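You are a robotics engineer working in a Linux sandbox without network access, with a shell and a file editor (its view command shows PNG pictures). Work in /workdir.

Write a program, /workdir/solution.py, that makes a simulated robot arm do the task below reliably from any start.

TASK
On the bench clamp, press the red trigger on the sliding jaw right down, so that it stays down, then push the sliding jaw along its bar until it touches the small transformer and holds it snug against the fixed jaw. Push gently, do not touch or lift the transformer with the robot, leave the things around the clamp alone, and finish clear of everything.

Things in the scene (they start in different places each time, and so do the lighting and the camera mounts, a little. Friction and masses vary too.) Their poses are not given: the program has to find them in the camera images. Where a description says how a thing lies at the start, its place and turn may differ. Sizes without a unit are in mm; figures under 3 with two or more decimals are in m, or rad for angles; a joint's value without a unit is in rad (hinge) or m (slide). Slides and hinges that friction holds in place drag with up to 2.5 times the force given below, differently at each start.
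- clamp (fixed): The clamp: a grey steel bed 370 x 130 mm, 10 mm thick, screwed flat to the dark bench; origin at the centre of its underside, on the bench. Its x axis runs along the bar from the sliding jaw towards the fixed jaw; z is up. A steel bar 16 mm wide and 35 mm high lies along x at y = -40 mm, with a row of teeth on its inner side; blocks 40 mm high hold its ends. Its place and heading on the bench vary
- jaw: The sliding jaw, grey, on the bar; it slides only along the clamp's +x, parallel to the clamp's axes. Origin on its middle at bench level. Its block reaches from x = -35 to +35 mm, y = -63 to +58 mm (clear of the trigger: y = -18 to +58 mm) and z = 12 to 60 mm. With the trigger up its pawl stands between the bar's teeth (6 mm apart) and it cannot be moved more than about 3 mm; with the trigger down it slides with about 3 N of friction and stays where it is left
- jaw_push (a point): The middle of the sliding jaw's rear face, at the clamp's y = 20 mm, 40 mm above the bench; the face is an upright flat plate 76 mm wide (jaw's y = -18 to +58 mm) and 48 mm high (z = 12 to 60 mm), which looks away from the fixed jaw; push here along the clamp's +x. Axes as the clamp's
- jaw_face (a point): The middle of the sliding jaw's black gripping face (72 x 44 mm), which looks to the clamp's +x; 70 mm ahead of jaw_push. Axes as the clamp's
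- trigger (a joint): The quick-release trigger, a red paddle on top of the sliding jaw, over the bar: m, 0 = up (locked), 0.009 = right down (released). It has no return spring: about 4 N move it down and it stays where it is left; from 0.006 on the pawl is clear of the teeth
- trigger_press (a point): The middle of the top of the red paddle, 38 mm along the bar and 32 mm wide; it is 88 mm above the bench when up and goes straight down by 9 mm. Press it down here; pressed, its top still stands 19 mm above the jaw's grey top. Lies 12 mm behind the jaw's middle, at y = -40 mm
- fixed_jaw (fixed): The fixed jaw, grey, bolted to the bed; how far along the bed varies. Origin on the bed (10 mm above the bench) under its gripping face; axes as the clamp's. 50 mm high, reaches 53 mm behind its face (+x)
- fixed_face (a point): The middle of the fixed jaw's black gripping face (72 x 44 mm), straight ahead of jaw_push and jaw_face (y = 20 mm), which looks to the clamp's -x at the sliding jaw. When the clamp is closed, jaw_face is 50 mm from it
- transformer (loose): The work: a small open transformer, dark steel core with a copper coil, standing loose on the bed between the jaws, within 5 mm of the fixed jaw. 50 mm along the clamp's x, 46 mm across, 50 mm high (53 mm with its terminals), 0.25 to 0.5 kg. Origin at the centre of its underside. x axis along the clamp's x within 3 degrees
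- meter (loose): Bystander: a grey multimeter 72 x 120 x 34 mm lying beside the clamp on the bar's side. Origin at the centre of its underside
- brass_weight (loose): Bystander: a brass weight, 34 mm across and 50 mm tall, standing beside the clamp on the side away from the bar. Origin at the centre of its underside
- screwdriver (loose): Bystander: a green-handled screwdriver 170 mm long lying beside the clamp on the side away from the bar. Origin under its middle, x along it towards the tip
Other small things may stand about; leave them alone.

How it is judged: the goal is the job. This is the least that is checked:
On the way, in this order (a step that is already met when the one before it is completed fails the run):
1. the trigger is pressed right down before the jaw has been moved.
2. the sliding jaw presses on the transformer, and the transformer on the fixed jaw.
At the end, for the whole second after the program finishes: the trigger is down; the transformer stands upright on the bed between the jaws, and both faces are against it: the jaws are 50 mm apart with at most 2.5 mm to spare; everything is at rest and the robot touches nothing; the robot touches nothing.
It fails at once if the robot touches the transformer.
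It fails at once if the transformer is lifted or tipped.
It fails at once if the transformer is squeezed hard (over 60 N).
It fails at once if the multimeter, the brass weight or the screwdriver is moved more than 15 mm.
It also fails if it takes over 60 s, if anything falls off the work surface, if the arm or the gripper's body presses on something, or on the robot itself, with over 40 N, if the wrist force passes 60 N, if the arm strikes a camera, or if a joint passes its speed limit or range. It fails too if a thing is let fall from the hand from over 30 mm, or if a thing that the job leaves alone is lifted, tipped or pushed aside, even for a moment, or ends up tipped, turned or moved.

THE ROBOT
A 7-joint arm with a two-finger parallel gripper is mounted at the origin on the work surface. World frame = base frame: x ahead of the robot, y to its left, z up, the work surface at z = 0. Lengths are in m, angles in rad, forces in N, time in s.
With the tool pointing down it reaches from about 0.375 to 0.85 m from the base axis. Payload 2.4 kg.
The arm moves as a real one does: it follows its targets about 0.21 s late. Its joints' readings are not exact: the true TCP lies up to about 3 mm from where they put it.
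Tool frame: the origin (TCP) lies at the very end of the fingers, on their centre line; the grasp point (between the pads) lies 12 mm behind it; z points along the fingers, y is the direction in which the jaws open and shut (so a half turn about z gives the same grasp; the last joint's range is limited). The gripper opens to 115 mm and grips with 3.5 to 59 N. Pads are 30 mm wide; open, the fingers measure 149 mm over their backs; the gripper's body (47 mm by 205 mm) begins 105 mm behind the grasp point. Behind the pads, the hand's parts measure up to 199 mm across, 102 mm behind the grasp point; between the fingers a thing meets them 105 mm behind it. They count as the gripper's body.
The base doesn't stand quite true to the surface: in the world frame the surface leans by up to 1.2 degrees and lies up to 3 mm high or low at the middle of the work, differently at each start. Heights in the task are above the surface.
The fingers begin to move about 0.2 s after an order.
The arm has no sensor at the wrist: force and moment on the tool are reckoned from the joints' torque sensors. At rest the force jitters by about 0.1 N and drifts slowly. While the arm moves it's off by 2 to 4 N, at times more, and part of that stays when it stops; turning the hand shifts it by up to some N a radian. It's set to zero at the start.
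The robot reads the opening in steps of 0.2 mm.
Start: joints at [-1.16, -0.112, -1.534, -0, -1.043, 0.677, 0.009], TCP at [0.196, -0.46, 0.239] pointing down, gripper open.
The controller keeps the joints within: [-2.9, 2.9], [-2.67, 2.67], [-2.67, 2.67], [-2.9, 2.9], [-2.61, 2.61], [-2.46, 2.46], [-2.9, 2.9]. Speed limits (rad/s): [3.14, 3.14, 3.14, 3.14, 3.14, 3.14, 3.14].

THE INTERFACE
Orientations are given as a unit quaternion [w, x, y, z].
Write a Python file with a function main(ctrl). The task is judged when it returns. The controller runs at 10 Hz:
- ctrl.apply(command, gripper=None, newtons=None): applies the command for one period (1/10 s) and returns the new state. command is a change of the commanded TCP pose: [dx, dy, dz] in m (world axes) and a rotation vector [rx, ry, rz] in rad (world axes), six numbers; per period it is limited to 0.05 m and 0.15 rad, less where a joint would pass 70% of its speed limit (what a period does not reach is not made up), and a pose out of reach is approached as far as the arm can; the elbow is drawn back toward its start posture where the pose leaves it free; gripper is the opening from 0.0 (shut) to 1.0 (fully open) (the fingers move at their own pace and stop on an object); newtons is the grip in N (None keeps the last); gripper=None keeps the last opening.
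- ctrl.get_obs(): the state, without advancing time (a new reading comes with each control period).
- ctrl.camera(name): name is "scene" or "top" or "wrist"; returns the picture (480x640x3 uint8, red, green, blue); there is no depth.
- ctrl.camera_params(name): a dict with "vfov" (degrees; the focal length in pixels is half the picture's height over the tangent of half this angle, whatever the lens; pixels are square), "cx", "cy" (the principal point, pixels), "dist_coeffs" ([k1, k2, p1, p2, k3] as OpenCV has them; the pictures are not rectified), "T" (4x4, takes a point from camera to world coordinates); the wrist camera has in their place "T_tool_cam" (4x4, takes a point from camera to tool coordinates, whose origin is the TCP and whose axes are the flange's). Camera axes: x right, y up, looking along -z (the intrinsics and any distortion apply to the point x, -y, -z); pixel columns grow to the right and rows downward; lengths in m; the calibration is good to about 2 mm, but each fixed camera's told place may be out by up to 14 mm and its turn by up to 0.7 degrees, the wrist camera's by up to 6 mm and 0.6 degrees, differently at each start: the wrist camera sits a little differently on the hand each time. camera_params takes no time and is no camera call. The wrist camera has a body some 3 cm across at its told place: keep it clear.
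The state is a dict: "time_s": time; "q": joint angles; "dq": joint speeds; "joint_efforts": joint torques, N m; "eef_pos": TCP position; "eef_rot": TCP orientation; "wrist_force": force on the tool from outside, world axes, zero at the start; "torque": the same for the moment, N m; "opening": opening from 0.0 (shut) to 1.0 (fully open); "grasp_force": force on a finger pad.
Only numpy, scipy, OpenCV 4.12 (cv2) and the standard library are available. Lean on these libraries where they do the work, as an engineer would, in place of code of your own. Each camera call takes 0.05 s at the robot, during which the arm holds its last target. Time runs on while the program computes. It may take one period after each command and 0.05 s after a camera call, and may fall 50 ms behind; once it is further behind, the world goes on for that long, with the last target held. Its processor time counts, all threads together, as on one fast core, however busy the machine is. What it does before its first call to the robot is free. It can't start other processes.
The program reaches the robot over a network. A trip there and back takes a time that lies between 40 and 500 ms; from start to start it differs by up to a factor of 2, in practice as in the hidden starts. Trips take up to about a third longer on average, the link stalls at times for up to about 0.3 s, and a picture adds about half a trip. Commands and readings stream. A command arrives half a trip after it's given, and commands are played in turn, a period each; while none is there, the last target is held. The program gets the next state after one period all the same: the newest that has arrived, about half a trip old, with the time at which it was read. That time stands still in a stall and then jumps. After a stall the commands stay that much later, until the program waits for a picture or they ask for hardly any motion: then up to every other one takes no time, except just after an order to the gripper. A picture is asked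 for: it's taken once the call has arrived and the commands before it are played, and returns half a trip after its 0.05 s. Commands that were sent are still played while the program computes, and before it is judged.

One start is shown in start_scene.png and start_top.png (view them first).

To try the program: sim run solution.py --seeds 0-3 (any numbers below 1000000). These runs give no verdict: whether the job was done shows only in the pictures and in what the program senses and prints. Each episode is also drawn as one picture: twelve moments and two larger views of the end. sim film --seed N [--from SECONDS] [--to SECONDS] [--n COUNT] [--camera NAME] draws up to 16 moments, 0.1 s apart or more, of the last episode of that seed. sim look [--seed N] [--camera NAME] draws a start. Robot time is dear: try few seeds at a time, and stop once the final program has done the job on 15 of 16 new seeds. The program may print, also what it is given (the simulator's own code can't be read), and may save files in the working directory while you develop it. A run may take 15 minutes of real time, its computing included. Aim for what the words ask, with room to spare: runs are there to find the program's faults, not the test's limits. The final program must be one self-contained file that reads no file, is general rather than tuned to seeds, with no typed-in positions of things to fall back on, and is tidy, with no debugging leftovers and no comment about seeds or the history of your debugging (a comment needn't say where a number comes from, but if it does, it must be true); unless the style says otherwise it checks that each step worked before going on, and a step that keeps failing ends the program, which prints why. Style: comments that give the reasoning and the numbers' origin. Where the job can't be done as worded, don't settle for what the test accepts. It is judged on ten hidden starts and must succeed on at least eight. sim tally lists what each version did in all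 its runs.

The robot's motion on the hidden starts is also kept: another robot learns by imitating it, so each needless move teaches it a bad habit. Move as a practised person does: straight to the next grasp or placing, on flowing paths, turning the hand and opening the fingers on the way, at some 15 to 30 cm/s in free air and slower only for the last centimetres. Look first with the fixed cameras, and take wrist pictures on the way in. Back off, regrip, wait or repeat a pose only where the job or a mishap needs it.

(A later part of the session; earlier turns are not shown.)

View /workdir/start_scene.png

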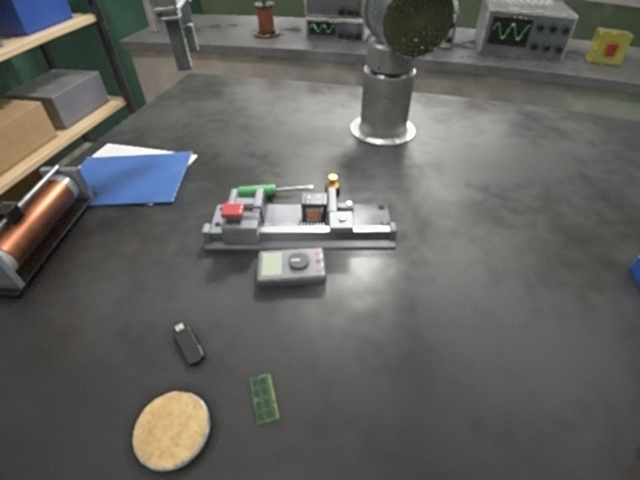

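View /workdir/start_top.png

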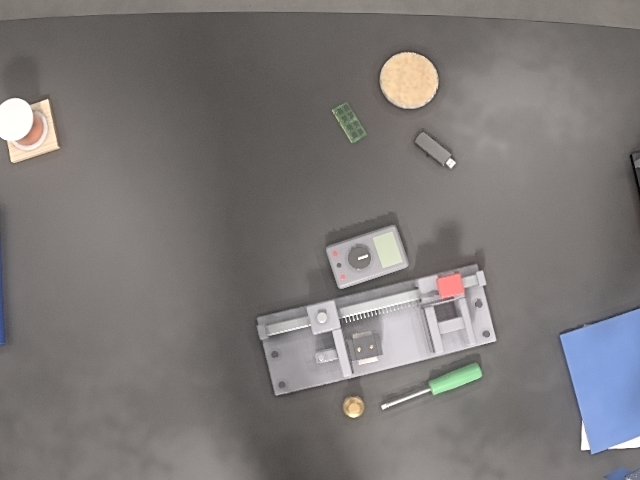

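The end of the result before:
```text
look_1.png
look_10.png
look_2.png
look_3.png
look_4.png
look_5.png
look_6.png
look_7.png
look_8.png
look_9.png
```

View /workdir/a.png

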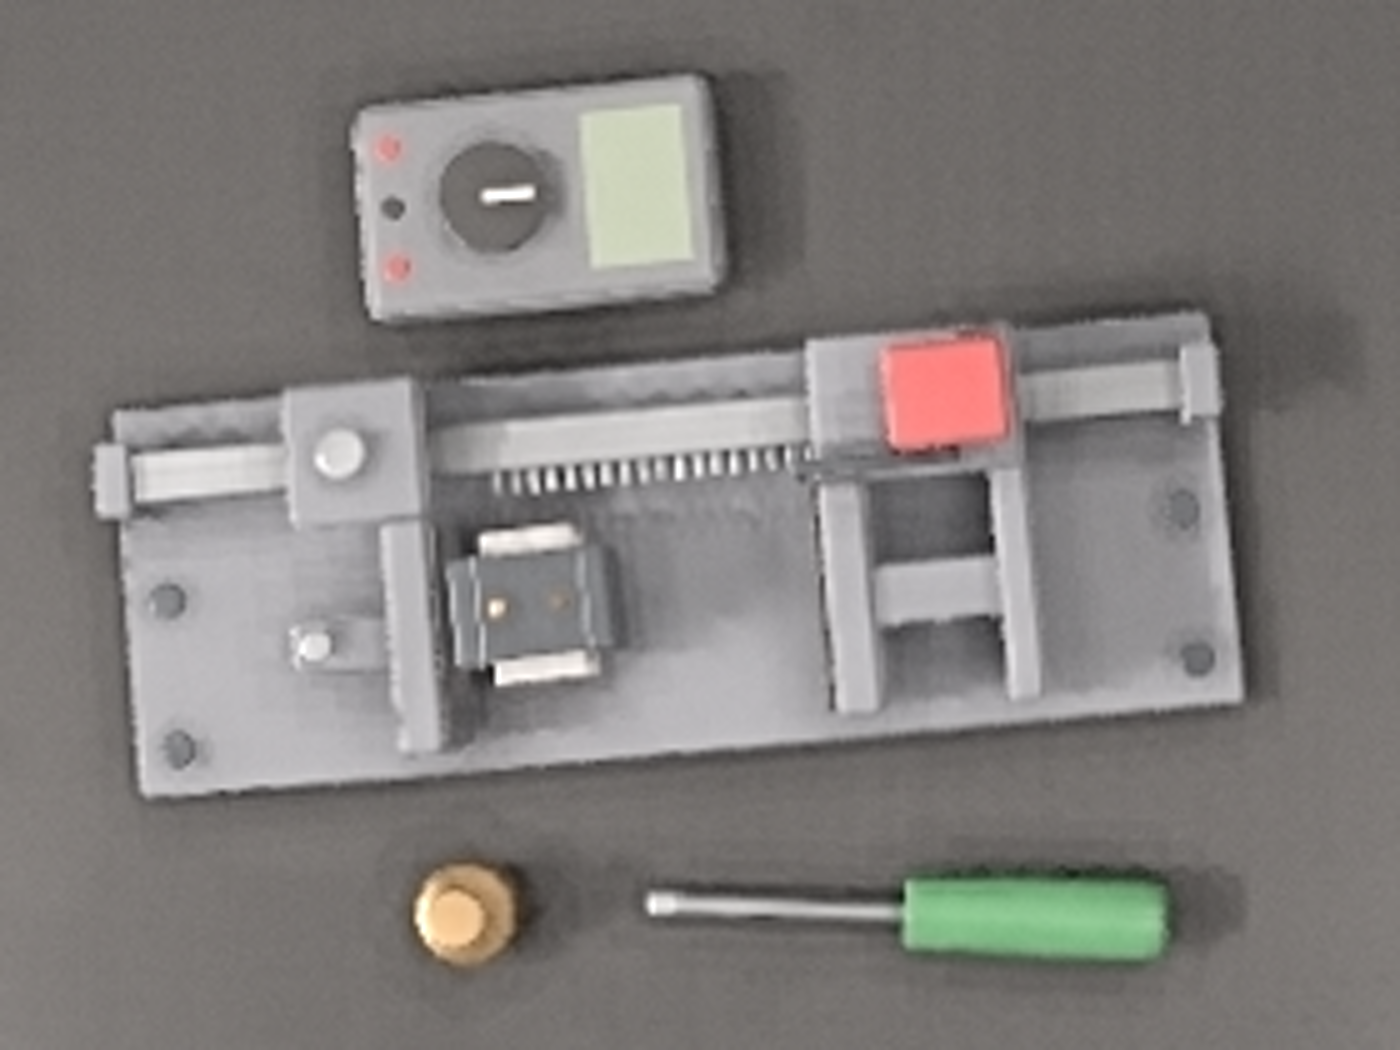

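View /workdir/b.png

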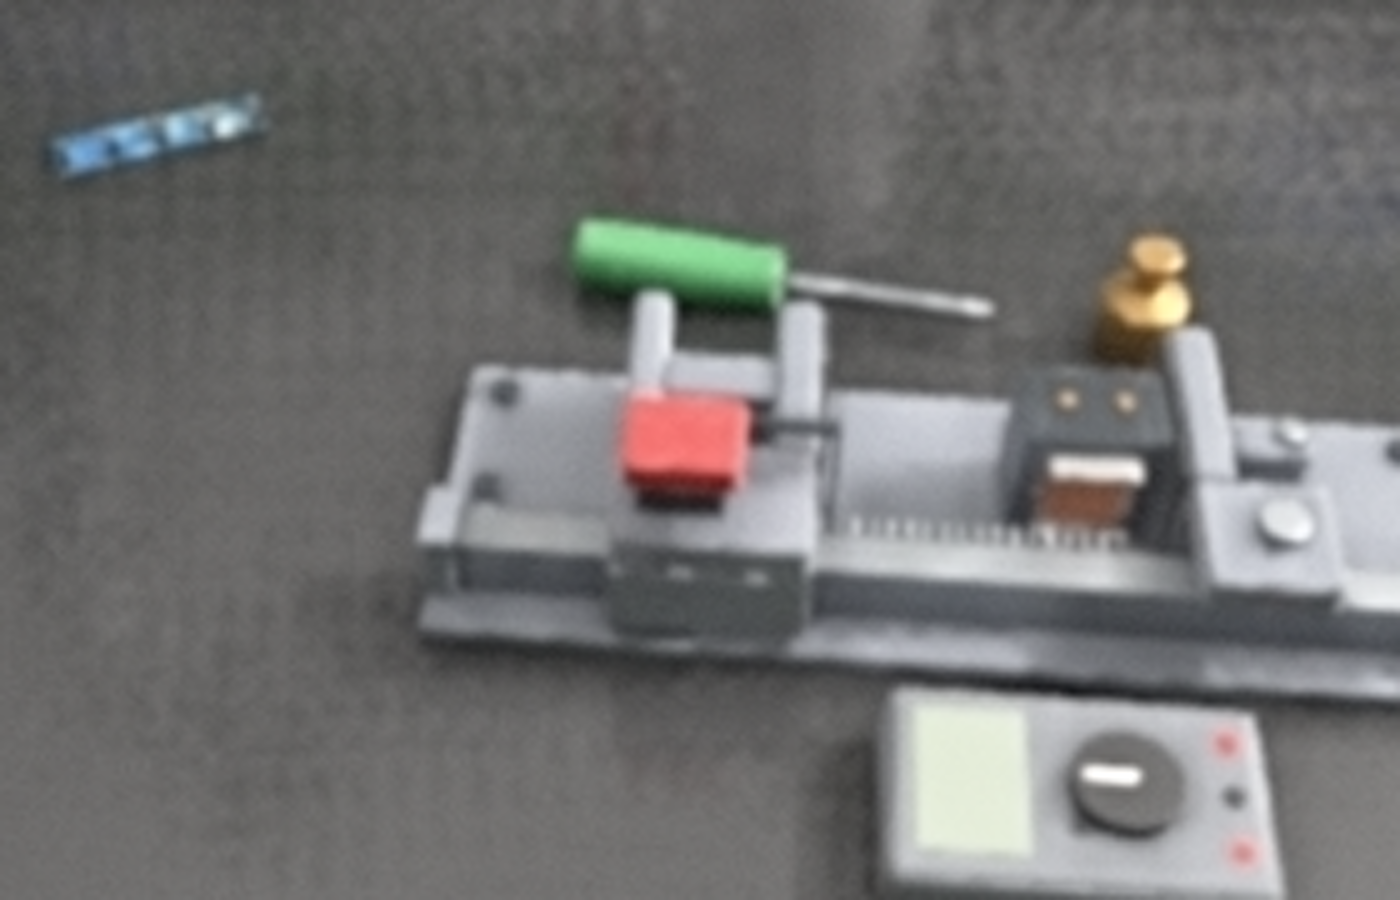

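```bash
cd /workdir; cat > vis.py <<'E'
import numpy as np, cv2
from scipy.ndimage import map_coordinates
from scipy.spatial.transform import Rotation as Rot
class View:
    def __init__(s,img,p,T=None):
        s.img=img; T=p['T'] if T is None else T
        f=img.shape[0]/2/np.tan(np.radians(p['vfov'])/2)
        s.K=np.array([[f,0,p['cx']],[0,f,p['cy']],[0,0,1]]); s.D=np.array(p['dist_coeffs'],float)
        s.R=T[:3,:3]@np.diag([1,-1,-1]); s.o=T[:3,3]
    def project(s,P):
        P=np.asarray(P,float); c=(P.reshape(-1,3)-s.o)@s.R
        x=c[:,:2]/c[:,2:]; r2=(x*x).sum(1,keepdims=True)
        return (x*(1+s.D[0]*r2)*s.K[0,0]+s.K[:2,2]).reshape(P.shape[:-1]+(2,))
    def onplane(s,uv,z):
        n=cv2.undistortPoints(np.asarray(uv,float).reshape(-1,1,2),s.K,s.D).reshape(-1,2)
        d=np.c_[n,np.ones(len(n))]@s.R.T
        return s.o+d*((z-s.o[2])/d[:,2:])
    def ortho(s,org,yaw,z,xs,ys):
        X,Y=np.meshgrid(xs,ys); c,n=np.cos(yaw),np.sin(yaw)
        uv=s.project(np.stack([org[0]+c*X-n*Y,org[1]+n*X+c*Y,X*0+z],-1)).astype('f4')
        return cv2.remap(s.img,uv,None,cv2.INTER_CUBIC)
def trig(v):
    im=v.img.astype(float); red=im[...,0]-np.maximum(im[...,1],im[...,2])
    m=((red>0.3*im[...,0])&(red>40)&(np.abs(im[...,1]-im[...,2])<0.35*red)).astype('u1')
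    out=[]
    for c in cv2.findContours(m,cv2.RETR_EXTERNAL,cv2.CHAIN_APPROX_NONE)[0]:
        if len(c)<20: continue
        P=v.onplane(c,0.088)[:,:2]*1000
        ce,sz,a=cv2.minAreaRect(P.astype('f4'))
        out.append((np.array(ce)/1000,sz,a))
    return out
def bed(v,t):
    g=np.log(v.img.mean(2)+5).astype('f4'); g=cv2.GaussianBlur(g,(0,0),0.8)
    best=(-1e9,)
    for yaw in np.radians(np.arange(0,360,1.)):
        ex=np.array([np.cos(yaw),np.sin(yaw),0]); ey=np.array([-ex[1],ex[0],0]); o=np.r_[t,0.01]+0.04*ey
        xs=np.linspace(-0.03,0.25,40)
        def samp(y):
            uv=v.project(o+xs[:,None]*ex+y*ey); return map_coordinates(g,uv.T[::-1],order=1)
        sc=sum(max(np.clip(samp(s*(y-.004))-samp(s*(y+.004)),-.3,.3).mean() for y in (.062,.065,.068)) for s in (1,-1))
        if sc>best[0]: best=(sc,yaw)
    return best
E
python3 -c "
from vis import *; import pickle
d=pickle.load(open('data/s_0.pkl','rb'))
v=View(*d['top']); t=trig(v); print(t); b=bed(v,t[0][0]); print(b,np.degrees(b[1]))
print(trig(View(*d['scene'])))
for i in range(1,9):
    v=View(cv2.imread(f'pics/look_{i}.png')[...,::-1].copy(),d['top'][1]); t=trig(v); print(t,bed(v,t[0][0]))
"
```

```text
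[(array([0.52411926, 0.01410377]), (33.87971496582031, 38.761531829833984), 5.209859848022461)]
(np.float32(0.5914203), np.float64(1.6406094968746698)) 94.0
[(array([ 0.55176843, -0.00431104]), (39.747352600097656, 40.84550476074219), 9.659563064575195), (array([ 0.58853204, -0.54315088]), (44.74065399169922, 6.4373016357421875), 15.96129035949707), (array([-0.8095459 ,  0.83052667]), (24.942140579223633, 193.65768432617188), 65.32845306396484)]
[(array([0.52406586, 0.01414546]), (33.831329345703125, 38.929161071777344), 5.974459171295166)] (np.float32(0.5921937), np.float64(1.6406094968746698))
[(array([ 0.55156921, -0.05511958]), (37.578460693359375, 32.826602935791016), 74.59724426269531)] (np.float32(0.6), np.float64(1.2915436464758039))
[(array([ 0.59175049, -0.0855433 ]), (37.511749267578125, 29.772268295288086), 88.82807159423828)] (np.float32(0.6), np.float64(1.5707963267948966))
[(array([0.58442261, 0.00774169]), (37.7157096862793, 33.714683532714844), 74.6581802368164)] (np.float32(0.6), np.float64(1.2740903539558606))
[(array([0.60978107, 0.02698857]), (38.963470458984375, 33.00050735473633), 88.77166748046875)] (np.float32(0.5994003), np.float64(1.5184364492350666))
[(array([0.52309686, 0.02521879]), (38.251407623291016, 33.937889099121094), 83.63162231445312)] (np.float32(0.6), np.float64(1.4835298641951802))
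[(array([ 0.59827844, -0.11220862]), (37.640323638916016, 31.383846282958984), 88.90674591064453)] (np.float32(0.6), np.float64(1.6057029118347832))
[(array([ 0.58030151, -0.03489021]), (30.918018341064453, 38.670448303222656), 6.973995208740234)] (np.float32(0.6), np.float64(1.6929693744344996))
```

```bash
cd /workdir; (cat vis.py; cat <<'E'
import pickle
def main(ctrl):
    D={'log':[],'pics':[]}
    o=ctrl.get_obs()
    S={'p':o['eef_pos'].copy(),'R':Rot.from_quat(o['eef_rot'],scalar_first=True)}
    def step(p,R,g=None,tag=''):
        o=ctrl.apply(np.r_[p-S['p'],(R*S['R'].inv()).as_rotvec()],gripper=g); S['p']=p.copy(); S['R']=R
        D['log'].append((tag,p.copy(),R.as_quat(scalar_first=True),o)); return o
    def go(p,R,T,g=None,tag=''):
        n=int(T*10); p0=S['p'].copy(); R0=S['R']; rv=(R*R0.inv()).as_rotvec()
        for i in range(1,n+1):
            s=i/n; s=s*s*(3-2*s); o=step(p0+s*(p-p0),Rot.from_rotvec(rv*s)*R0,g,tag)
        return o
    def pic(name):
        im=ctrl.camera(name); o=ctrl.get_obs(); p=ctrl.camera_params(name); D['pics'].append((name,im,p,o))
        if name!='wrist': return View(im,p)
        T=np.eye(4); T[:3,:3]=Rot.from_quat(o['eef_rot'],scalar_first=True).as_matrix(); T[:3,3]=o['eef_pos']
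        return View(im,p,T@p['T_tool_cam'])
    try:
        v=pic('top'); t=trig(v)[0][0]; yaw=bed(v,t)[1]
        ex=np.array([np.cos(yaw),np.sin(yaw),0]); ey=np.array([-ex[1],ex[0],0]); ez=np.array([0,0,1.])
        R=Rot.from_matrix(np.c_[ex,-ey,-ez]); t=np.r_[t,.088]
        go(t+.09*ez,R,2.6,0.6,'go'); go(S['p'],R,.8,tag='hold')
        v=pic('wrist'); c=trig(v); print(t,c); t2=np.r_[min(c,key=lambda k:np.linalg.norm(k[0]-t[:2]))[0],.088]; t=t2
        go(t+.09*ez,R,1.5,0.0,'close'); pic('wrist')
        go(t+.015*ez,R,1.0,tag='down'); o=go(S['p'],R,.5,tag='hold'); pic('wrist'); f0=o['wrist_force']
        for i in range(60):
            o=step(S['p']-.0007*ez,R,tag='press')
            if (o['wrist_force']-f0)[2]>16: break
        go(S['p'],R,.5,tag='hold'); pic('wrist'); pic('scene')
        go(t+.01*ez,R,.5,tag='up'); b=t+.06*ey-.055*ex
        go(b,R,.8,tag='over'); pic('wrist'); b[2]=.04; go(b,R,.8,tag='dn'); o=go(S['p'],R,.5,tag='hold'); pic('wrist'); f0=o['wrist_force']
        for i in range(200):
            o=step(S['p']+(.003 if i<25 else .001)*ex,R,tag='push')
            if -(o['wrist_force']-f0)@ex>18: break
        go(S['p'],R,.5,tag='hold'); pic('wrist'); pic('scene'); pic('top')
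        go(S['p']-.015*ex,R,.5,tag='back'); go(S['p']+.1*ez,R,1,tag='up'); go(S['p'],R,.5,tag='hold');pic('wrist'); pic('top'); pic('scene')
        D['ex']=ex
    finally: pickle.dump(D,open('data/p1.pkl','wb'))
E
) > probe1.py; sim run probe1.py --seeds 1
```

```text
seed 1: ran (24.57 s, 0.15 s of it while the program computed)
  peaks (forces smoothed over 0.04 s; joint_speed as a share of its limit): {'wrist_N': 24.12, 'joint_speed': 0.31}
  printed:
    [0.52411926 0.01410377 0.088     ] [(array([5.43315735e-01, 1.92678452e-04]), (34.58660125732422, 38.42692565917969), 4.840032577514648)]
seed 1 drawn, picture: /workdir/pics/film_2_1.png
1 run
```

View /workdir/pics/film_2_1.png

```bash
cd /workdir; python3 -c "
import cv2,numpy as np,pickle
np.set_printoptions(precision=1,suppress=True,linewidth=200)
D=pickle.load(open('data/p1.pkl','rb'))
ex=D['ex'];B=np.c_[ex,[-ex[1],ex[0],0],[0,0,1]]
for tag,p,q,o in D['log']: print(tag,round(o['time_s'],2),p@B*1000,(o['eef_pos']-p)@B*1000,o['wrist_force']@B,round(o['opening'],2))
im=[p[1][...,::-1] for p in D['pics'][1:]]
print([(p[0],p[3]['time_s']) for p in D['pics']])
cv2.imwrite('m1.png',np.vstack([np.hstack(im[i:i+3]) for i in range(0,12,3)]))
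"
```

View /workdir/m1.png

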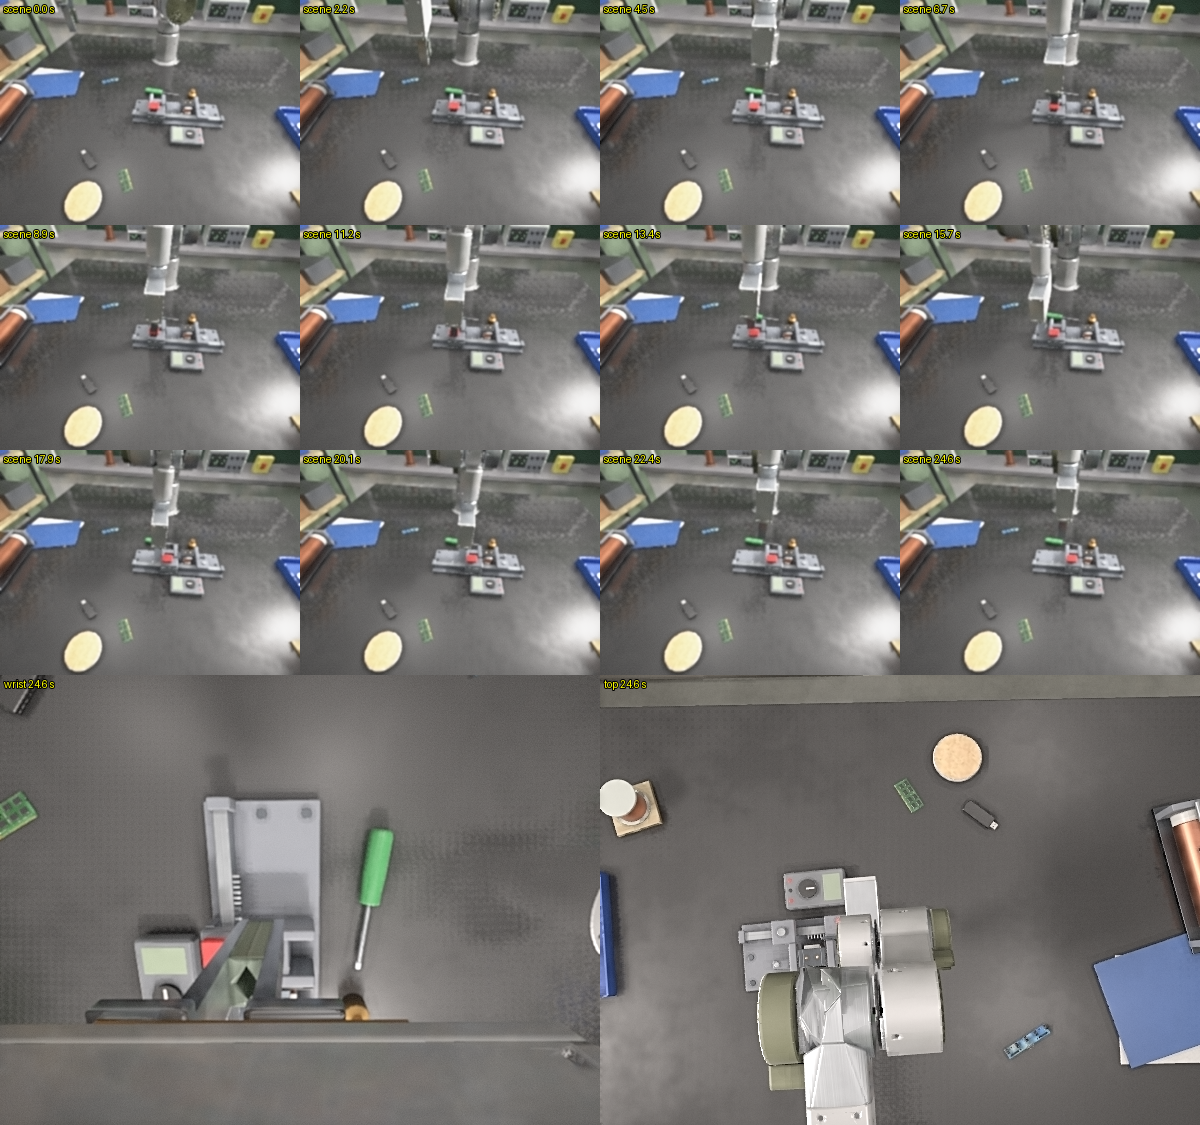

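```text
go 0.38 [-468.9 -164.4  235.2] [-2.   1.5  0.3] [ 0.1 -0.  -0.1] 1.0
go 0.47 [-463.3 -169.   234.5] [-7.6  6.   1. ] [ 0.2  0.  -0.1] 1.0
go 0.57 [-454.3 -176.2  233.3] [-16.5  13.2   2.3] [-0.5  0.5 -0.6] 1.0
go 0.68 [-442.2 -185.9  231.8] [-27.7  19.6   6.5] [-0.4  0.4  0. ] 0.92
go 0.78 [-427.4 -197.8  229.9] [-36.7  25.9   8.5] [-0.8  1.2 -0.4] 0.81
go 0.88 [-410.2 -211.7  227.7] [-43.3  32.2   8.9] [-0.1  1.4 -0.2] 0.71
go 0.97 [-390.8 -227.3  225.2] [-50.4  37.7  10. ] [0.5 1.3 0.5] 0.62
go 1.07 [-369.6 -244.4  222.5] [-56.8  42.4  11.1] [-0.5  1.   0.5] 0.6
go 1.18 [-346.8 -262.7  219.6] [-62.3  46.6  12. ] [0.  0.2 0.5] 0.6
go 1.27 [-322.9 -282.   216.5] [-67.1  50.2  12.8] [-0.2  0.4  0.6] 0.6
go 1.38 [-298.  -302.   213.3] [-70.9  52.9  13.5] [-0.7  0.9  1.5] 0.6
go 1.47 [-272.5 -322.6  210. ] [-75.8  56.7  14.3] [-0.4  0.5  0.4] 0.6
go 1.57 [-246.7 -343.4  206.7] [-79.1  59.2  14.8] [-0.4  0.   0.4] 0.6
go 1.68 [-220.8 -364.1  203.4] [-78.7  58.7  14.8] [-0.5  0.3 -0. ] 0.6
go 1.77 [-195.3 -384.7  200.1] [-79.1  59.   14.8] [-0.8  1.1 -0.2] 0.6
go 1.88 [-170.4 -404.7  197. ] [-75.5  57.9  14.8] [-0.7  1.  -0.3] 0.6
go 1.98 [-146.5 -424.   193.9] [-76.   58.8  16.6] [-0.1  0.3  1.9] 0.6
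go 2.08 [-123.7 -442.3  191. ] [-72.3  59.1  13.4] [-0.6  1.1 -1. ] 0.6
go 2.18 [-102.5 -459.4  188.2] [-67.   55.2  12.1] [-0.7  1.9 -1.1] 0.6
go 2.27 [ -83.1 -475.   185.8] [-65.   52.8  11.9] [-0.   0.8 -0.1] 0.6
go 2.38 [ -65.9 -488.9  183.6] [-60.   47.8  11.1] [ 0.4  0.6 -0.5] 0.6
go 2.48 [ -51.1 -500.8  181.7] [-53.6  43.2  10.2] [ 0.4  1.3 -0.7] 0.6
go 2.58 [ -39.  -510.5  180.1] [-46.3  37.8   9.1] [ 0.4  1.4 -0.4] 0.6
go 2.67 [ -30.  -517.7  179. ] [-39.4  32.6   8.1] [-0.1  1.5 -0.4] 0.6
go 2.77 [ -24.4 -522.3  178.2] [-28.9  24.6   6.5] [ 0.4  1.8 -0.6] 0.6
go 2.88 [ -22.5 -523.8  178. ] [-18.8  16.8   5.1] [ 0.4  1.3 -0.3] 0.6
hold 2.98 [ -22.5 -523.8  178. ] [-10.3   9.7   4. ] [ 0.4  2.2 -0.1] 0.6
hold 3.08 [ -22.5 -523.8  178. ] [-5.5  4.5  3.4] [0.4 1.9 0.5] 0.6
hold 3.17 [ -22.5 -523.8  178. ] [-3.3  2.1  3.1] [0.4 1.8 0.2] 0.6
hold 3.27 [ -22.5 -523.8  178. ] [-2.7  1.   3.2] [0.3 1.9 0.1] 0.6
hold 3.38 [ -22.5 -523.8  178. ] [-2.4  0.4  3.2] [0.4 2.2 0.2] 0.6
hold 3.48 [ -22.5 -523.8  178. ] [-2.3  0.2  3.2] [0.4 2.2 0.3] 0.6
hold 3.58 [ -22.5 -523.8  178. ] [-2.1  0.1  3.2] [0.5 2.  0.2] 0.6
hold 3.67 [ -22.5 -523.8  178. ] [-2.   0.   3.1] [0.4 2.1 0.1] 0.6
close 3.96 [ -22.7 -524.1  178. ] [-1.7  0.2  3.1] [0.6 2.1 0.1] 0.6
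close 4.06 [ -23.2 -524.7  178. ] [-1.1  0.8  3.1] [0.6 2.1 0. ] 0.6
close 4.16 [ -24.1 -525.7  178. ] [-0.3  1.7  3.1] [ 0.6  2.1 -0. ] 0.6
close 4.26 [ -25.2 -527.   178. ] [0.8 2.6 3.1] [ 0.6  2.1 -0.1] 0.53
close 4.36 [ -26.4 -528.5  178. ] [2.  3.5 3.1] [ 1.   2.5 -0.3] 0.42
close 4.46 [ -27.8 -530.2  178. ] [3.4 4.1 3.1] [ 0.8  2.6 -0.3] 0.32
close 4.56 [ -29.3 -532.   178. ] [4.2 4.6 3.1] [ 1.4  2.5 -0.6] 0.21
close 4.66 [ -30.9 -533.8  178. ] [3.9 4.9 3. ] [ 1.4  2.6 -0.3] 0.1
close 4.76 [ -32.4 -535.6  178. ] [3.4 5.1 3. ] [ 1.8  2.4 -0.2] 0.02
close 4.86 [ -33.8 -537.3  178. ] [2.9 5.1 3. ] [1.7 2.  0.2] 0.0
close 4.96 [ -35.  -538.8  178. ] [2.4 4.9 3. ] [1.3 2.1 0.1] 0.0
close 5.06 [ -36.1 -540.1  178. ] [1.9 4.4 3. ] [1.4 2.1 0.3] 0.0
close 5.16 [ -37.  -541.1  178. ] [1.3 3.8 3. ] [1.6 2.  0.8] 0.0
close 5.26 [ -37.5 -541.8  178. ] [0.6 3.  3. ] [1.9 1.9 0.8] 0.0
close 5.36 [ -37.7 -542.   178. ] [-0.2  2.   3. ] [1.8 1.9 0.9] 0.0
down 5.64 [ -37.7 -542.   175.9] [-1.7  0.2  5.1] [1.6 2.1 1. ] 0.0
down 5.74 [ -37.7 -542.   170.2] [-1.8  0.  10.9] [1.6 2.2 1.2] 0.0
down 5.84 [ -37.7 -542.   161.8] [-1.8 -0.2 19. ] [1.4 2.2 1.2] 0.0
down 5.94 [ -37.7 -542.   151.6] [-2.  -1.3 28.3] [1.4 2.5 2.3] 0.0
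down 6.04 [ -37.7 -542.   140.5] [-1.9 -2.  33.3] [0.7 1.2 2.5] 0.0
down 6.14 [ -37.7 -542.   129.4] [-1.9 -0.5 34.7] [0.8 1.6 1.4] 0.0
down 6.24 [ -37.7 -542.   119.2] [-1.9 -0.4 34.6] [0.9 1.9 1.8] 0.0
down 6.34 [ -37.7 -542.   110.8] [-1.9 -0.1 32.1] [0.9 2.4 1. ] 0.0
down 6.45 [ -37.7 -542.   105.1] [-1.8  0.1 26.3] [1.1 1.9 1.2] 0.0
down 6.54 [ -37.7 -542.   103. ] [-1.8  0.2 19.6] [0.8 0.7 0.7] 0.0
hold 6.64 [ -37.7 -542.   103. ] [-1.8  0.3 11.8] [1.  0.1 0.9] 0.0
hold 6.74 [ -37.7 -542.   103. ] [-1.8  0.3  6.8] [0.8 0.5 1. ] 0.0
hold 6.84 [ -37.7 -542.   103. ] [-1.8  0.1  4.6] [1.1 0.5 1.1] 0.0
hold 6.94 [ -37.7 -542.   103. ] [-1.9 -0.4  4. ] [1.1 0.2 1.3] 0.0
hold 7.04 [ -37.7 -542.   103. ] [-1.9 -0.4  3.7] [1.  0.2 1.3] 0.0
press 7.33 [ -37.7 -542.   102.3] [-2.  -0.2  3.9] [0.9 0.3 1.4] 0.0
press 7.42 [ -37.7 -542.   101.6] [-2.  -0.1  4.6] [0.8 0.4 1.4] 0.0
press 7.53 [ -37.7 -542.   100.9] [-2.  -0.1  5. ] [0.9 0.5 1.5] 0.0
press 7.62 [ -37.7 -542.   100.2] [-2.  -0.2  5.1] [0.9 0.3 1.4] 0.0
press 7.72 [ -37.7 -542.    99.5] [-2.  -0.1  5.1] [0.8 0.1 1.6] 0.0
press 7.83 [ -37.7 -542.    98.8] [-2.  -0.1  5.1] [0.8 0.1 1.8] 0.0
press 7.92 [ -37.7 -542.    98.1] [-2.  -0.1  5.1] [0.6 0.2 1.7] 0.0
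press 8.03 [ -37.7 -542.    97.4] [-2.  -0.1  5.1] [ 0.5 -0.1  1.8] 0.0
press 8.12 [ -37.7 -542.    96.7] [-2.  -0.1  5.2] [ 0.5 -0.1  2. ] 0.0
press 8.22 [ -37.7 -542.    96. ] [-2.  -0.1  5.2] [ 0.7 -0.1  2. ] 0.0
press 8.32 [ -37.7 -542.    95.3] [-2.  -0.1  5.2] [ 0.5 -0.1  2.1] 0.0
press 8.43 [ -37.7 -542.    94.6] [-2.  -0.1  5.2] [0.5 0.2 2. ] 0.0
press 8.53 [ -37.7 -542.    93.9] [-2.  -0.1  5.2] [0.6 0.2 2.1] 0.0
press 8.62 [ -37.7 -542.    93.2] [-2.  -0.1  5.2] [0.6 0.3 2.2] 0.0
press 8.72 [ -37.7 -542.    92.5] [-2.  -0.1  5.2] [0.6 0.4 2.1] 0.0
press 8.82 [ -37.7 -542.    91.8] [-2.  -0.1  5.2] [0.6 0.5 2.3] 0.0
press 8.93 [ -37.7 -542.    91.1] [-2.  -0.1  5.2] [0.6 0.6 2.3] 0.0
press 9.03 [ -37.7 -542.    90.4] [-2.  -0.1  5.1] [0.6 0.5 2.1] 0.0
press 9.12 [ -37.7 -542.    89.7] [-2.  -0.1  5.2] [0.4 0.6 2.2] 0.0
press 9.22 [ -37.7 -542.    89. ] [-2.  -0.1  5.2] [0.4 0.4 2.3] 0.0
press 9.32 [ -37.7 -542.    88.3] [-2.  -0.1  5.2] [0.7 0.6 2.3] 0.0
press 9.43 [ -37.7 -542.    87.6] [-2.  -0.1  5.2] [0.6 0.6 2.1] 0.0
press 9.53 [ -37.7 -542.    86.9] [-2.  -0.1  5.2] [0.5 0.5 2.3] 0.0
press 9.62 [ -37.7 -542.    86.2] [-2.  -0.1  5.2] [0.6 0.4 2.4] 0.0
press 9.72 [ -37.7 -542.    85.5] [-2.  -0.1  5.2] [0.7 0.4 2.5] 0.0
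press 9.82 [ -37.7 -542.    84.8] [-2.  -0.1  5.2] [0.6 0.7 3. ] 0.0
press 9.93 [ -37.7 -542.    84.1] [-2.  -0.1  5.8] [0.8 1.7 6.3] 0.0
press 10.03 [ -37.7 -542.    83.4] [-2.  -0.1  6.4] [0.9 2.4 9.9] 0.0
press 10.12 [ -37.7 -542.    82.7] [-2.  -0.1  6.5] [ 0.8  2.3 10.1] 0.0
press 10.22 [ -37.7 -542.    82. ] [-2.  -0.1  6.5] [0.7 2.1 9.8] 0.0
press 10.32 [ -37.7 -542.    81.3] [-2.  -0.1  6.5] [ 0.7  2.1 10. ] 0.0
press 10.43 [ -37.7 -542.    80.6] [-2.  -0.1  6.5] [ 0.7  2.1 10.1] 0.0
press 10.53 [ -37.7 -542.    79.9] [-2.  -0.   6.5] [ 0.9  2.  10.2] 0.0
press 10.62 [ -37.7 -542.    79.2] [-2.  -0.   6.5] [0.7 1.8 9.9] 0.0
press 10.72 [ -37.7 -542.    78.5] [-2.  -0.   6.5] [0.6 1.8 9.9] 0.0
press 10.82 [ -37.7 -542.    77.8] [-2.  -0.   6.5] [ 0.7  1.7 10. ] 0.0
press 10.93 [ -37.7 -542.    77.1] [-2.  -0.   6.5] [0.7 1.6 9.8] 0.0
press 11.03 [ -37.7 -542.    76.4] [-2.   0.   6.5] [0.8 1.4 9.8] 0.0
press 11.12 [ -37.7 -542.    75.7] [-2.   0.   6.5] [0.8 1.4 9.6] 0.0
press 11.22 [ -37.7 -542.    75. ] [-2.   0.   6.5] [0.5 1.6 9.7] 0.0
press 11.32 [ -37.7 -542.    74.3] [-1.9  0.1  6.5] [ 0.5  1.7 13.3] 0.0
press 11.43 [ -37.7 -542.    73.6] [-1.9  0.   7.2] [ 0.7  2.2 15. ] 0.0
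press 11.53 [ -37.7 -542.    72.9] [-2.   0.   7.9] [ 0.7  2.9 17.5] 0.0
hold 11.62 [ -37.7 -542.    72.9] [-1.9  0.   7.8] [ 0.9  3.5 20.3] 0.0
hold 11.72 [ -37.7 -542.    72.9] [-1.9  0.   7.8] [ 1.   4.1 23.3] 0.0
hold 11.82 [ -37.7 -542.    72.9] [-2.   0.   7.8] [ 1.   4.5 24.6] 0.0
hold 11.93 [ -37.7 -542.    72.9] [-2.   0.   7.8] [ 1.   4.6 25.2] 0.0
hold 12.03 [ -37.7 -542.    72.9] [-2.   0.   7.8] [ 1.   4.6 25.3] 0.0
up 12.47 [ -37.7 -542.    75.5] [-2.   0.   5.2] [ 1.   4.7 25.5] 0.0
up 12.57 [ -37.7 -542.    81.7] [-1.9  0.  -1.1] [ 1.1  4.7 25.6] 0.0
up 12.68 [ -37.7 -542.    89.2] [-2.   0.  -8.5] [ 1.1  4.6 25.5] 0.0
up 12.78 [ -37.7 -542.    95.4] [ -2.    0.  -14.7] [ 1.   4.5 24.2] 0.0
up 12.88 [ -37.7 -542.    98. ] [ -2.    0.1 -17.1] [ 0.1 -0.4  1.6] 0.0
over 12.97 [ -40.1 -539.4   97.6] [  0.5  -0.3 -12.6] [ 0.1  0.1 -0.5] 0.0
over 13.07 [ -46.3 -532.6   96.4] [ 6.6 -9.4 -3.3] [-0.  -0.   0.3] 0.0
over 13.18 [ -55.1 -523.    94.8] [ 14.5 -18.8   2.9] [ 0.1 -0.1 -0.1] 0.0
over 13.28 [ -65.2 -512.    93. ] [ 21.  -27.7   8.1] [ 1.2 -1.3  0.7] 0.0
over 13.38 [ -75.3 -501.    91.2] [ 24.9 -31.1  10. ] [ 0.9 -1.3  1.4] 0.0
over 13.47 [ -84.1 -491.4   89.6] [ 25.3 -30.2   9. ] [ 1.6 -1.   1.2] 0.0
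over 13.57 [ -90.3 -484.6   88.4] [ 22.  -26.8   8.3] [ 0.9 -0.6  0.5] 0.0
over 13.68 [ -92.7 -482.    88. ] [ 15.  -19.2   7.1] [ 0.9 -0.7  0.4] 0.0
dn 13.96 [ -92.7 -482.    85.9] [-0.3 -2.3  5.9] [ 1.7 -0.1 -1. ] 0.0
dn 14.06 [ -92.7 -482.    80.5] [-1.3 -1.2 10.9] [ 1.9 -0.4 -0.6] 0.0
dn 14.16 [ -92.7 -482.    72.8] [-1.6 -0.7 17.5] [ 1.8 -0.4 -0.2] 0.0
dn 14.26 [ -92.7 -482.    64. ] [-1.6  0.2 24.3] [ 1.5 -0.5  0.3] 0.0
dn 14.36 [ -92.7 -482.    55.2] [-1.8 -0.4 29.2] [1.2 0.8 0.8] 0.0
dn 14.46 [ -92.7 -482.    47.5] [-1.9 -0.6 29. ] [1.  1.1 0.1] 0.0
dn 14.56 [ -92.7 -482.    42.1] [-1.8  0.2 25. ] [1.3 0.8 0.2] 0.0
dn 14.66 [ -92.7 -482.    40. ] [-1.8  0.3 18.4] [1.3 0.7 0.2] 0.0
hold 14.76 [ -92.7 -482.    40. ] [-1.8  0.5 11.2] [1.  0.4 0.5] 0.0
hold 14.86 [ -92.7 -482.    40. ] [-1.8  0.6  6.5] [1.2 0.5 0.4] 0.0
hold 14.97 [ -92.7 -482.    40. ] [-1.9  0.2  4.3] [1.3 0.9 0.8] 0.0
hold 15.06 [ -92.7 -482.    40. ] [-2.  -0.3  3.9] [1.1 1.  0.7] 0.0
hold 15.15 [ -92.7 -482.    40. ] [-2.  -0.3  3.6] [0.9 1.1 0.9] 0.0
push 15.44 [ -89.7 -482.    40. ] [-5.  -0.2  3.2] [0.9 0.9 0.8] 0.0
push 15.53 [ -86.7 -482.    40. ] [-7.9 -0.2  3.2] [0.8 0.9 0.7] 0.0
push 15.64 [ -83.7 -482.    40. ] [-10.7   0.2   2.8] [0.6 1.  0.5] 0.0
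push 15.74 [ -80.7 -482.    40. ] [-12.2   0.7   2.2] [0.5 1.2 0.2] 0.0
push 15.84 [ -77.7 -482.    40. ] [-12.6   0.5   1.7] [-0.2  1.4 -0.3] 0.0
push 15.94 [ -74.7 -482.    40. ] [-12.2   0.6   1.1] [-0.1  1.6 -0.5] 0.0
push 16.04 [ -71.7 -482.    40. ] [-11.9   0.1   1.6] [-0.4  2.5 -0.4] 0.0
push 16.14 [ -68.7 -482.    40. ] [-11.7  -0.7   2.4] [-1.   2.1 -0.3] 0.0
push 16.24 [ -65.7 -482.    40. ] [-12.5  -0.9   2.6] [-3.8  2.2 -1.2] 0.0
push 16.34 [ -62.7 -482.    40. ] [-12.1  -0.9   2.7] [-3.4  1.2 -2.6] 0.0
push 16.44 [ -59.7 -482.    40. ] [-12.2  -0.8   2.9] [-4.   1.2 -2.4] 0.0
push 16.54 [ -56.7 -482.    40. ] [-12.1  -0.8   3.1] [-3.5  1.  -2.2] 0.0
push 16.64 [ -53.7 -482.    40. ] [-12.   -0.7   3.2] [-3.3  0.8 -2. ] 0.0
push 16.74 [ -50.7 -482.    40. ] [-12.   -0.7   3.2] [-3.6  0.9 -1.6] 0.0
push 16.84 [ -47.7 -482.    40. ] [-11.9  -0.6   3.3] [-3.7  0.7 -1.6] 0.0
push 16.94 [ -44.7 -482.    40. ] [-11.7  -0.6   3.3] [-3.6  0.4 -1.7] 0.0
push 17.04 [ -41.7 -482.    40. ] [-11.6  -0.6   3.3] [-3.9  0.4 -1.3] 0.0
push 17.14 [ -38.7 -482.    40. ] [-11.6  -0.6   3.3] [-3.5  0.2 -1.1] 0.0
push 17.25 [ -35.7 -482.    40. ] [-11.4  -0.6   3.3] [-3.2 -0.1 -0.9] 0.0
push 17.34 [ -32.7 -482.    40. ] [-11.6  -0.6   3.3] [-3.5 -0.5 -0.9] 0.0
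push 17.44 [ -29.7 -482.    40. ] [-11.6  -0.5   3.3] [-3.4 -0.7 -0.7] 0.0
push 17.54 [ -26.7 -482.    40. ] [-11.6  -0.5   3.3] [-3.5 -0.8 -0.4] 0.0
push 17.64 [ -23.7 -482.    40. ] [-11.6  -0.5   3.3] [-3.3 -1.  -0.4] 0.0
push 17.74 [ -20.7 -482.    40. ] [-11.5  -0.4   3.3] [-2.8 -1.  -0.1] 0.0
push 17.84 [ -17.7 -482.    40. ] [-11.5  -0.3   3.3] [-2.5 -1.3  0.8] 0.0
push 17.94 [ -16.7 -482.    40. ] [-9.5 -0.3  3.3] [-2.7 -1.   0.9] 0.0
push 18.04 [ -15.7 -482.    40. ] [-7.5 -0.3  3.3] [-2.6 -0.9  1. ] 0.0
push 18.14 [ -14.7 -482.    40. ] [-5.9  0.   3.1] [-2.9 -0.9  1.2] 0.0
push 18.24 [ -13.7 -482.    40. ] [-5.3  0.2  3.1] [-3.3 -0.8  1.6] 0.0
push 18.34 [ -12.7 -482.    40. ] [-5.1  0.2  3.1] [-3.4 -0.7  1.9] 0.0
push 18.44 [ -11.7 -482.    40. ] [-5.1  0.2  3.1] [-3.4 -0.3  2. ] 0.0
push 18.54 [ -10.7 -482.    40. ] [-5.1  0.2  3.1] [-3.4 -0.4  1.9] 0.0
push 18.64 [  -9.7 -482.    40. ] [-5.   0.2  3.1] [-3.5 -0.5  2. ] 0.0
push 18.73 [  -8.7 -482.    40. ] [-5.1  0.2  3.1] [-3.7 -0.6  1.8] 0.0
push 18.84 [  -7.7 -482.    40. ] [-5.2  0.2  3.1] [-4.4 -0.6  1.9] 0.0
push 18.94 [  -6.7 -482.    40. ] [-5.2  0.2  3.1] [-4.7 -0.7  2. ] 0.0
push 19.04 [  -5.7 -482.    40. ] [-5.2  0.2  3.1] [-5.1 -0.8  1.9] 0.0
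push 19.14 [  -4.7 -482.    40. ] [-5.2  0.2  3.1] [-5.1 -0.7  2.1] 0.0
push 19.24 [  -3.7 -482.    40. ] [-5.8  0.2  3.1] [-7.4 -0.7  2.4] 0.0
push 19.34 [  -2.7 -482.    40. ] [-6.8  0.2  3.1] [-10.8  -0.9   2.3] 0.0
push 19.44 [  -1.7 -482.    40. ] [-7.7  0.2  3.1] [-14.1  -0.9   2.1] 0.0
push 19.54 [  -0.7 -482.    40. ] [-8.7  0.2  3.2] [-16.1  -0.9   2. ] 0.0
push 19.64 [   0.3 -482.    40. ] [-9.7  0.2  3.2] [-17.9  -0.9   2. ] 0.0
hold 19.74 [   0.3 -482.    40. ] [-9.7  0.2  3.2] [-19.9  -0.8   2. ] 0.0
hold 19.84 [   0.3 -482.    40. ] [-9.7  0.2  3.2] [-21.8  -0.8   1.9] 0.0
hold 19.94 [   0.3 -482.    40. ] [-9.7  0.2  3.3] [-23.   -0.9   1.9] 0.0
hold 20.04 [   0.3 -482.    40. ] [-9.7  0.2  3.3] [-23.5  -0.8   1.9] 0.0
hold 20.14 [   0.3 -482.    40. ] [-9.7  0.2  3.3] [-23.6  -0.8   1.8] 0.0
back 20.8 [  -1.3 -482.    40. ] [-8.2  0.2  3.3] [-23.7  -0.9   1.8] 0.0
back 20.9 [  -5. -482.   40.] [-4.5  0.2  3.3] [-23.7  -0.9   1.8] 0.0
back 21.0 [  -9.4 -482.    40. ] [-0.   0.2  3.3] [-23.7  -0.9   1.8] 0.0
back 21.1 [ -13.1 -482.    40. ] [3.7 0.2 3.3] [-21.9  -1.    1.5] 0.0
back 21.2 [ -14.7 -482.    40. ] [5.2 0.2 3.2] [-11.9  -1.2   1.6] 0.0
up 21.3 [ -14.7 -482.    42.8] [5.2 0.2 0.3] [-4.7 -1.1  2. ] 0.0
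up 21.4 [ -14.7 -482.    50.4] [ 4.6  2.1 -8.1] [-0.9  1.4  0.3] 0.0
up 21.5 [ -14.7 -482.    61.6] [  2.1   1.2 -18.6] [-0.3  1.2  0.7] 0.0
up 21.6 [ -14.7 -482.    75.2] [  0.8   2.5 -30.1] [-0.4  0.4 -0.6] 0.0
up 21.7 [ -14.7 -482.    90. ] [ -0.    3.2 -37. ] [-0.5  2.  -1.2] 0.0
up 21.8 [ -14.7 -482.   104.8] [ -0.6   0.6 -39.1] [ 0.1  0.1 -0.8] 0.0
up 21.9 [ -14.7 -482.   118.4] [ -0.9  -0.  -38.9] [ 0.1  1.3 -0.4] 0.0
up 22.0 [ -14.7 -482.   129.6] [ -1.   -0.4 -35.6] [-0.2  1.3 -1.6] 0.0
up 22.1 [ -14.7 -482.   137.2] [ -1.1  -0.7 -29. ] [ 0.3  0.7 -0.9] 0.0
up 22.2 [ -14.7 -482.   140. ] [ -1.4  -0.8 -18.9] [-0.2  0.9 -1.1] 0.0
hold 22.3 [ -14.7 -482.   140. ] [-1.6 -0.8 -8.6] [-0.1  0.6 -0.1] 0.0
hold 22.4 [ -14.7 -482.   140. ] [-1.7 -0.7 -1.9] [ 0.2  0.6 -0.1] 0.0
hold 22.5 [ -14.7 -482.   140. ] [-1.8 -0.3  1. ] [ 0.1  0.6 -0.3] 0.0
hold 22.59 [ -14.7 -482.   140. ] [-1.8  0.2  1.8] [ 0.3  0.6 -0.2] 0.0
hold 22.7 [ -14.7 -482.   140. ] [-1.8  0.3  2.2] [ 0.4  0.6 -0.4] 0.0
[('top', 0.125), ('wrist', 3.8667), ('wrist', 5.5417), ('wrist', 7.225), ('wrist', 12.2083), ('scene', 12.375), ('wrist', 13.8583), ('wrist', 15.3417), ('wrist', 20.35), ('scene', 20.525), ('top', 20.7), ('wrist', 22.8833), ('top', 23.0583), ('scene', 23.2333)]
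```

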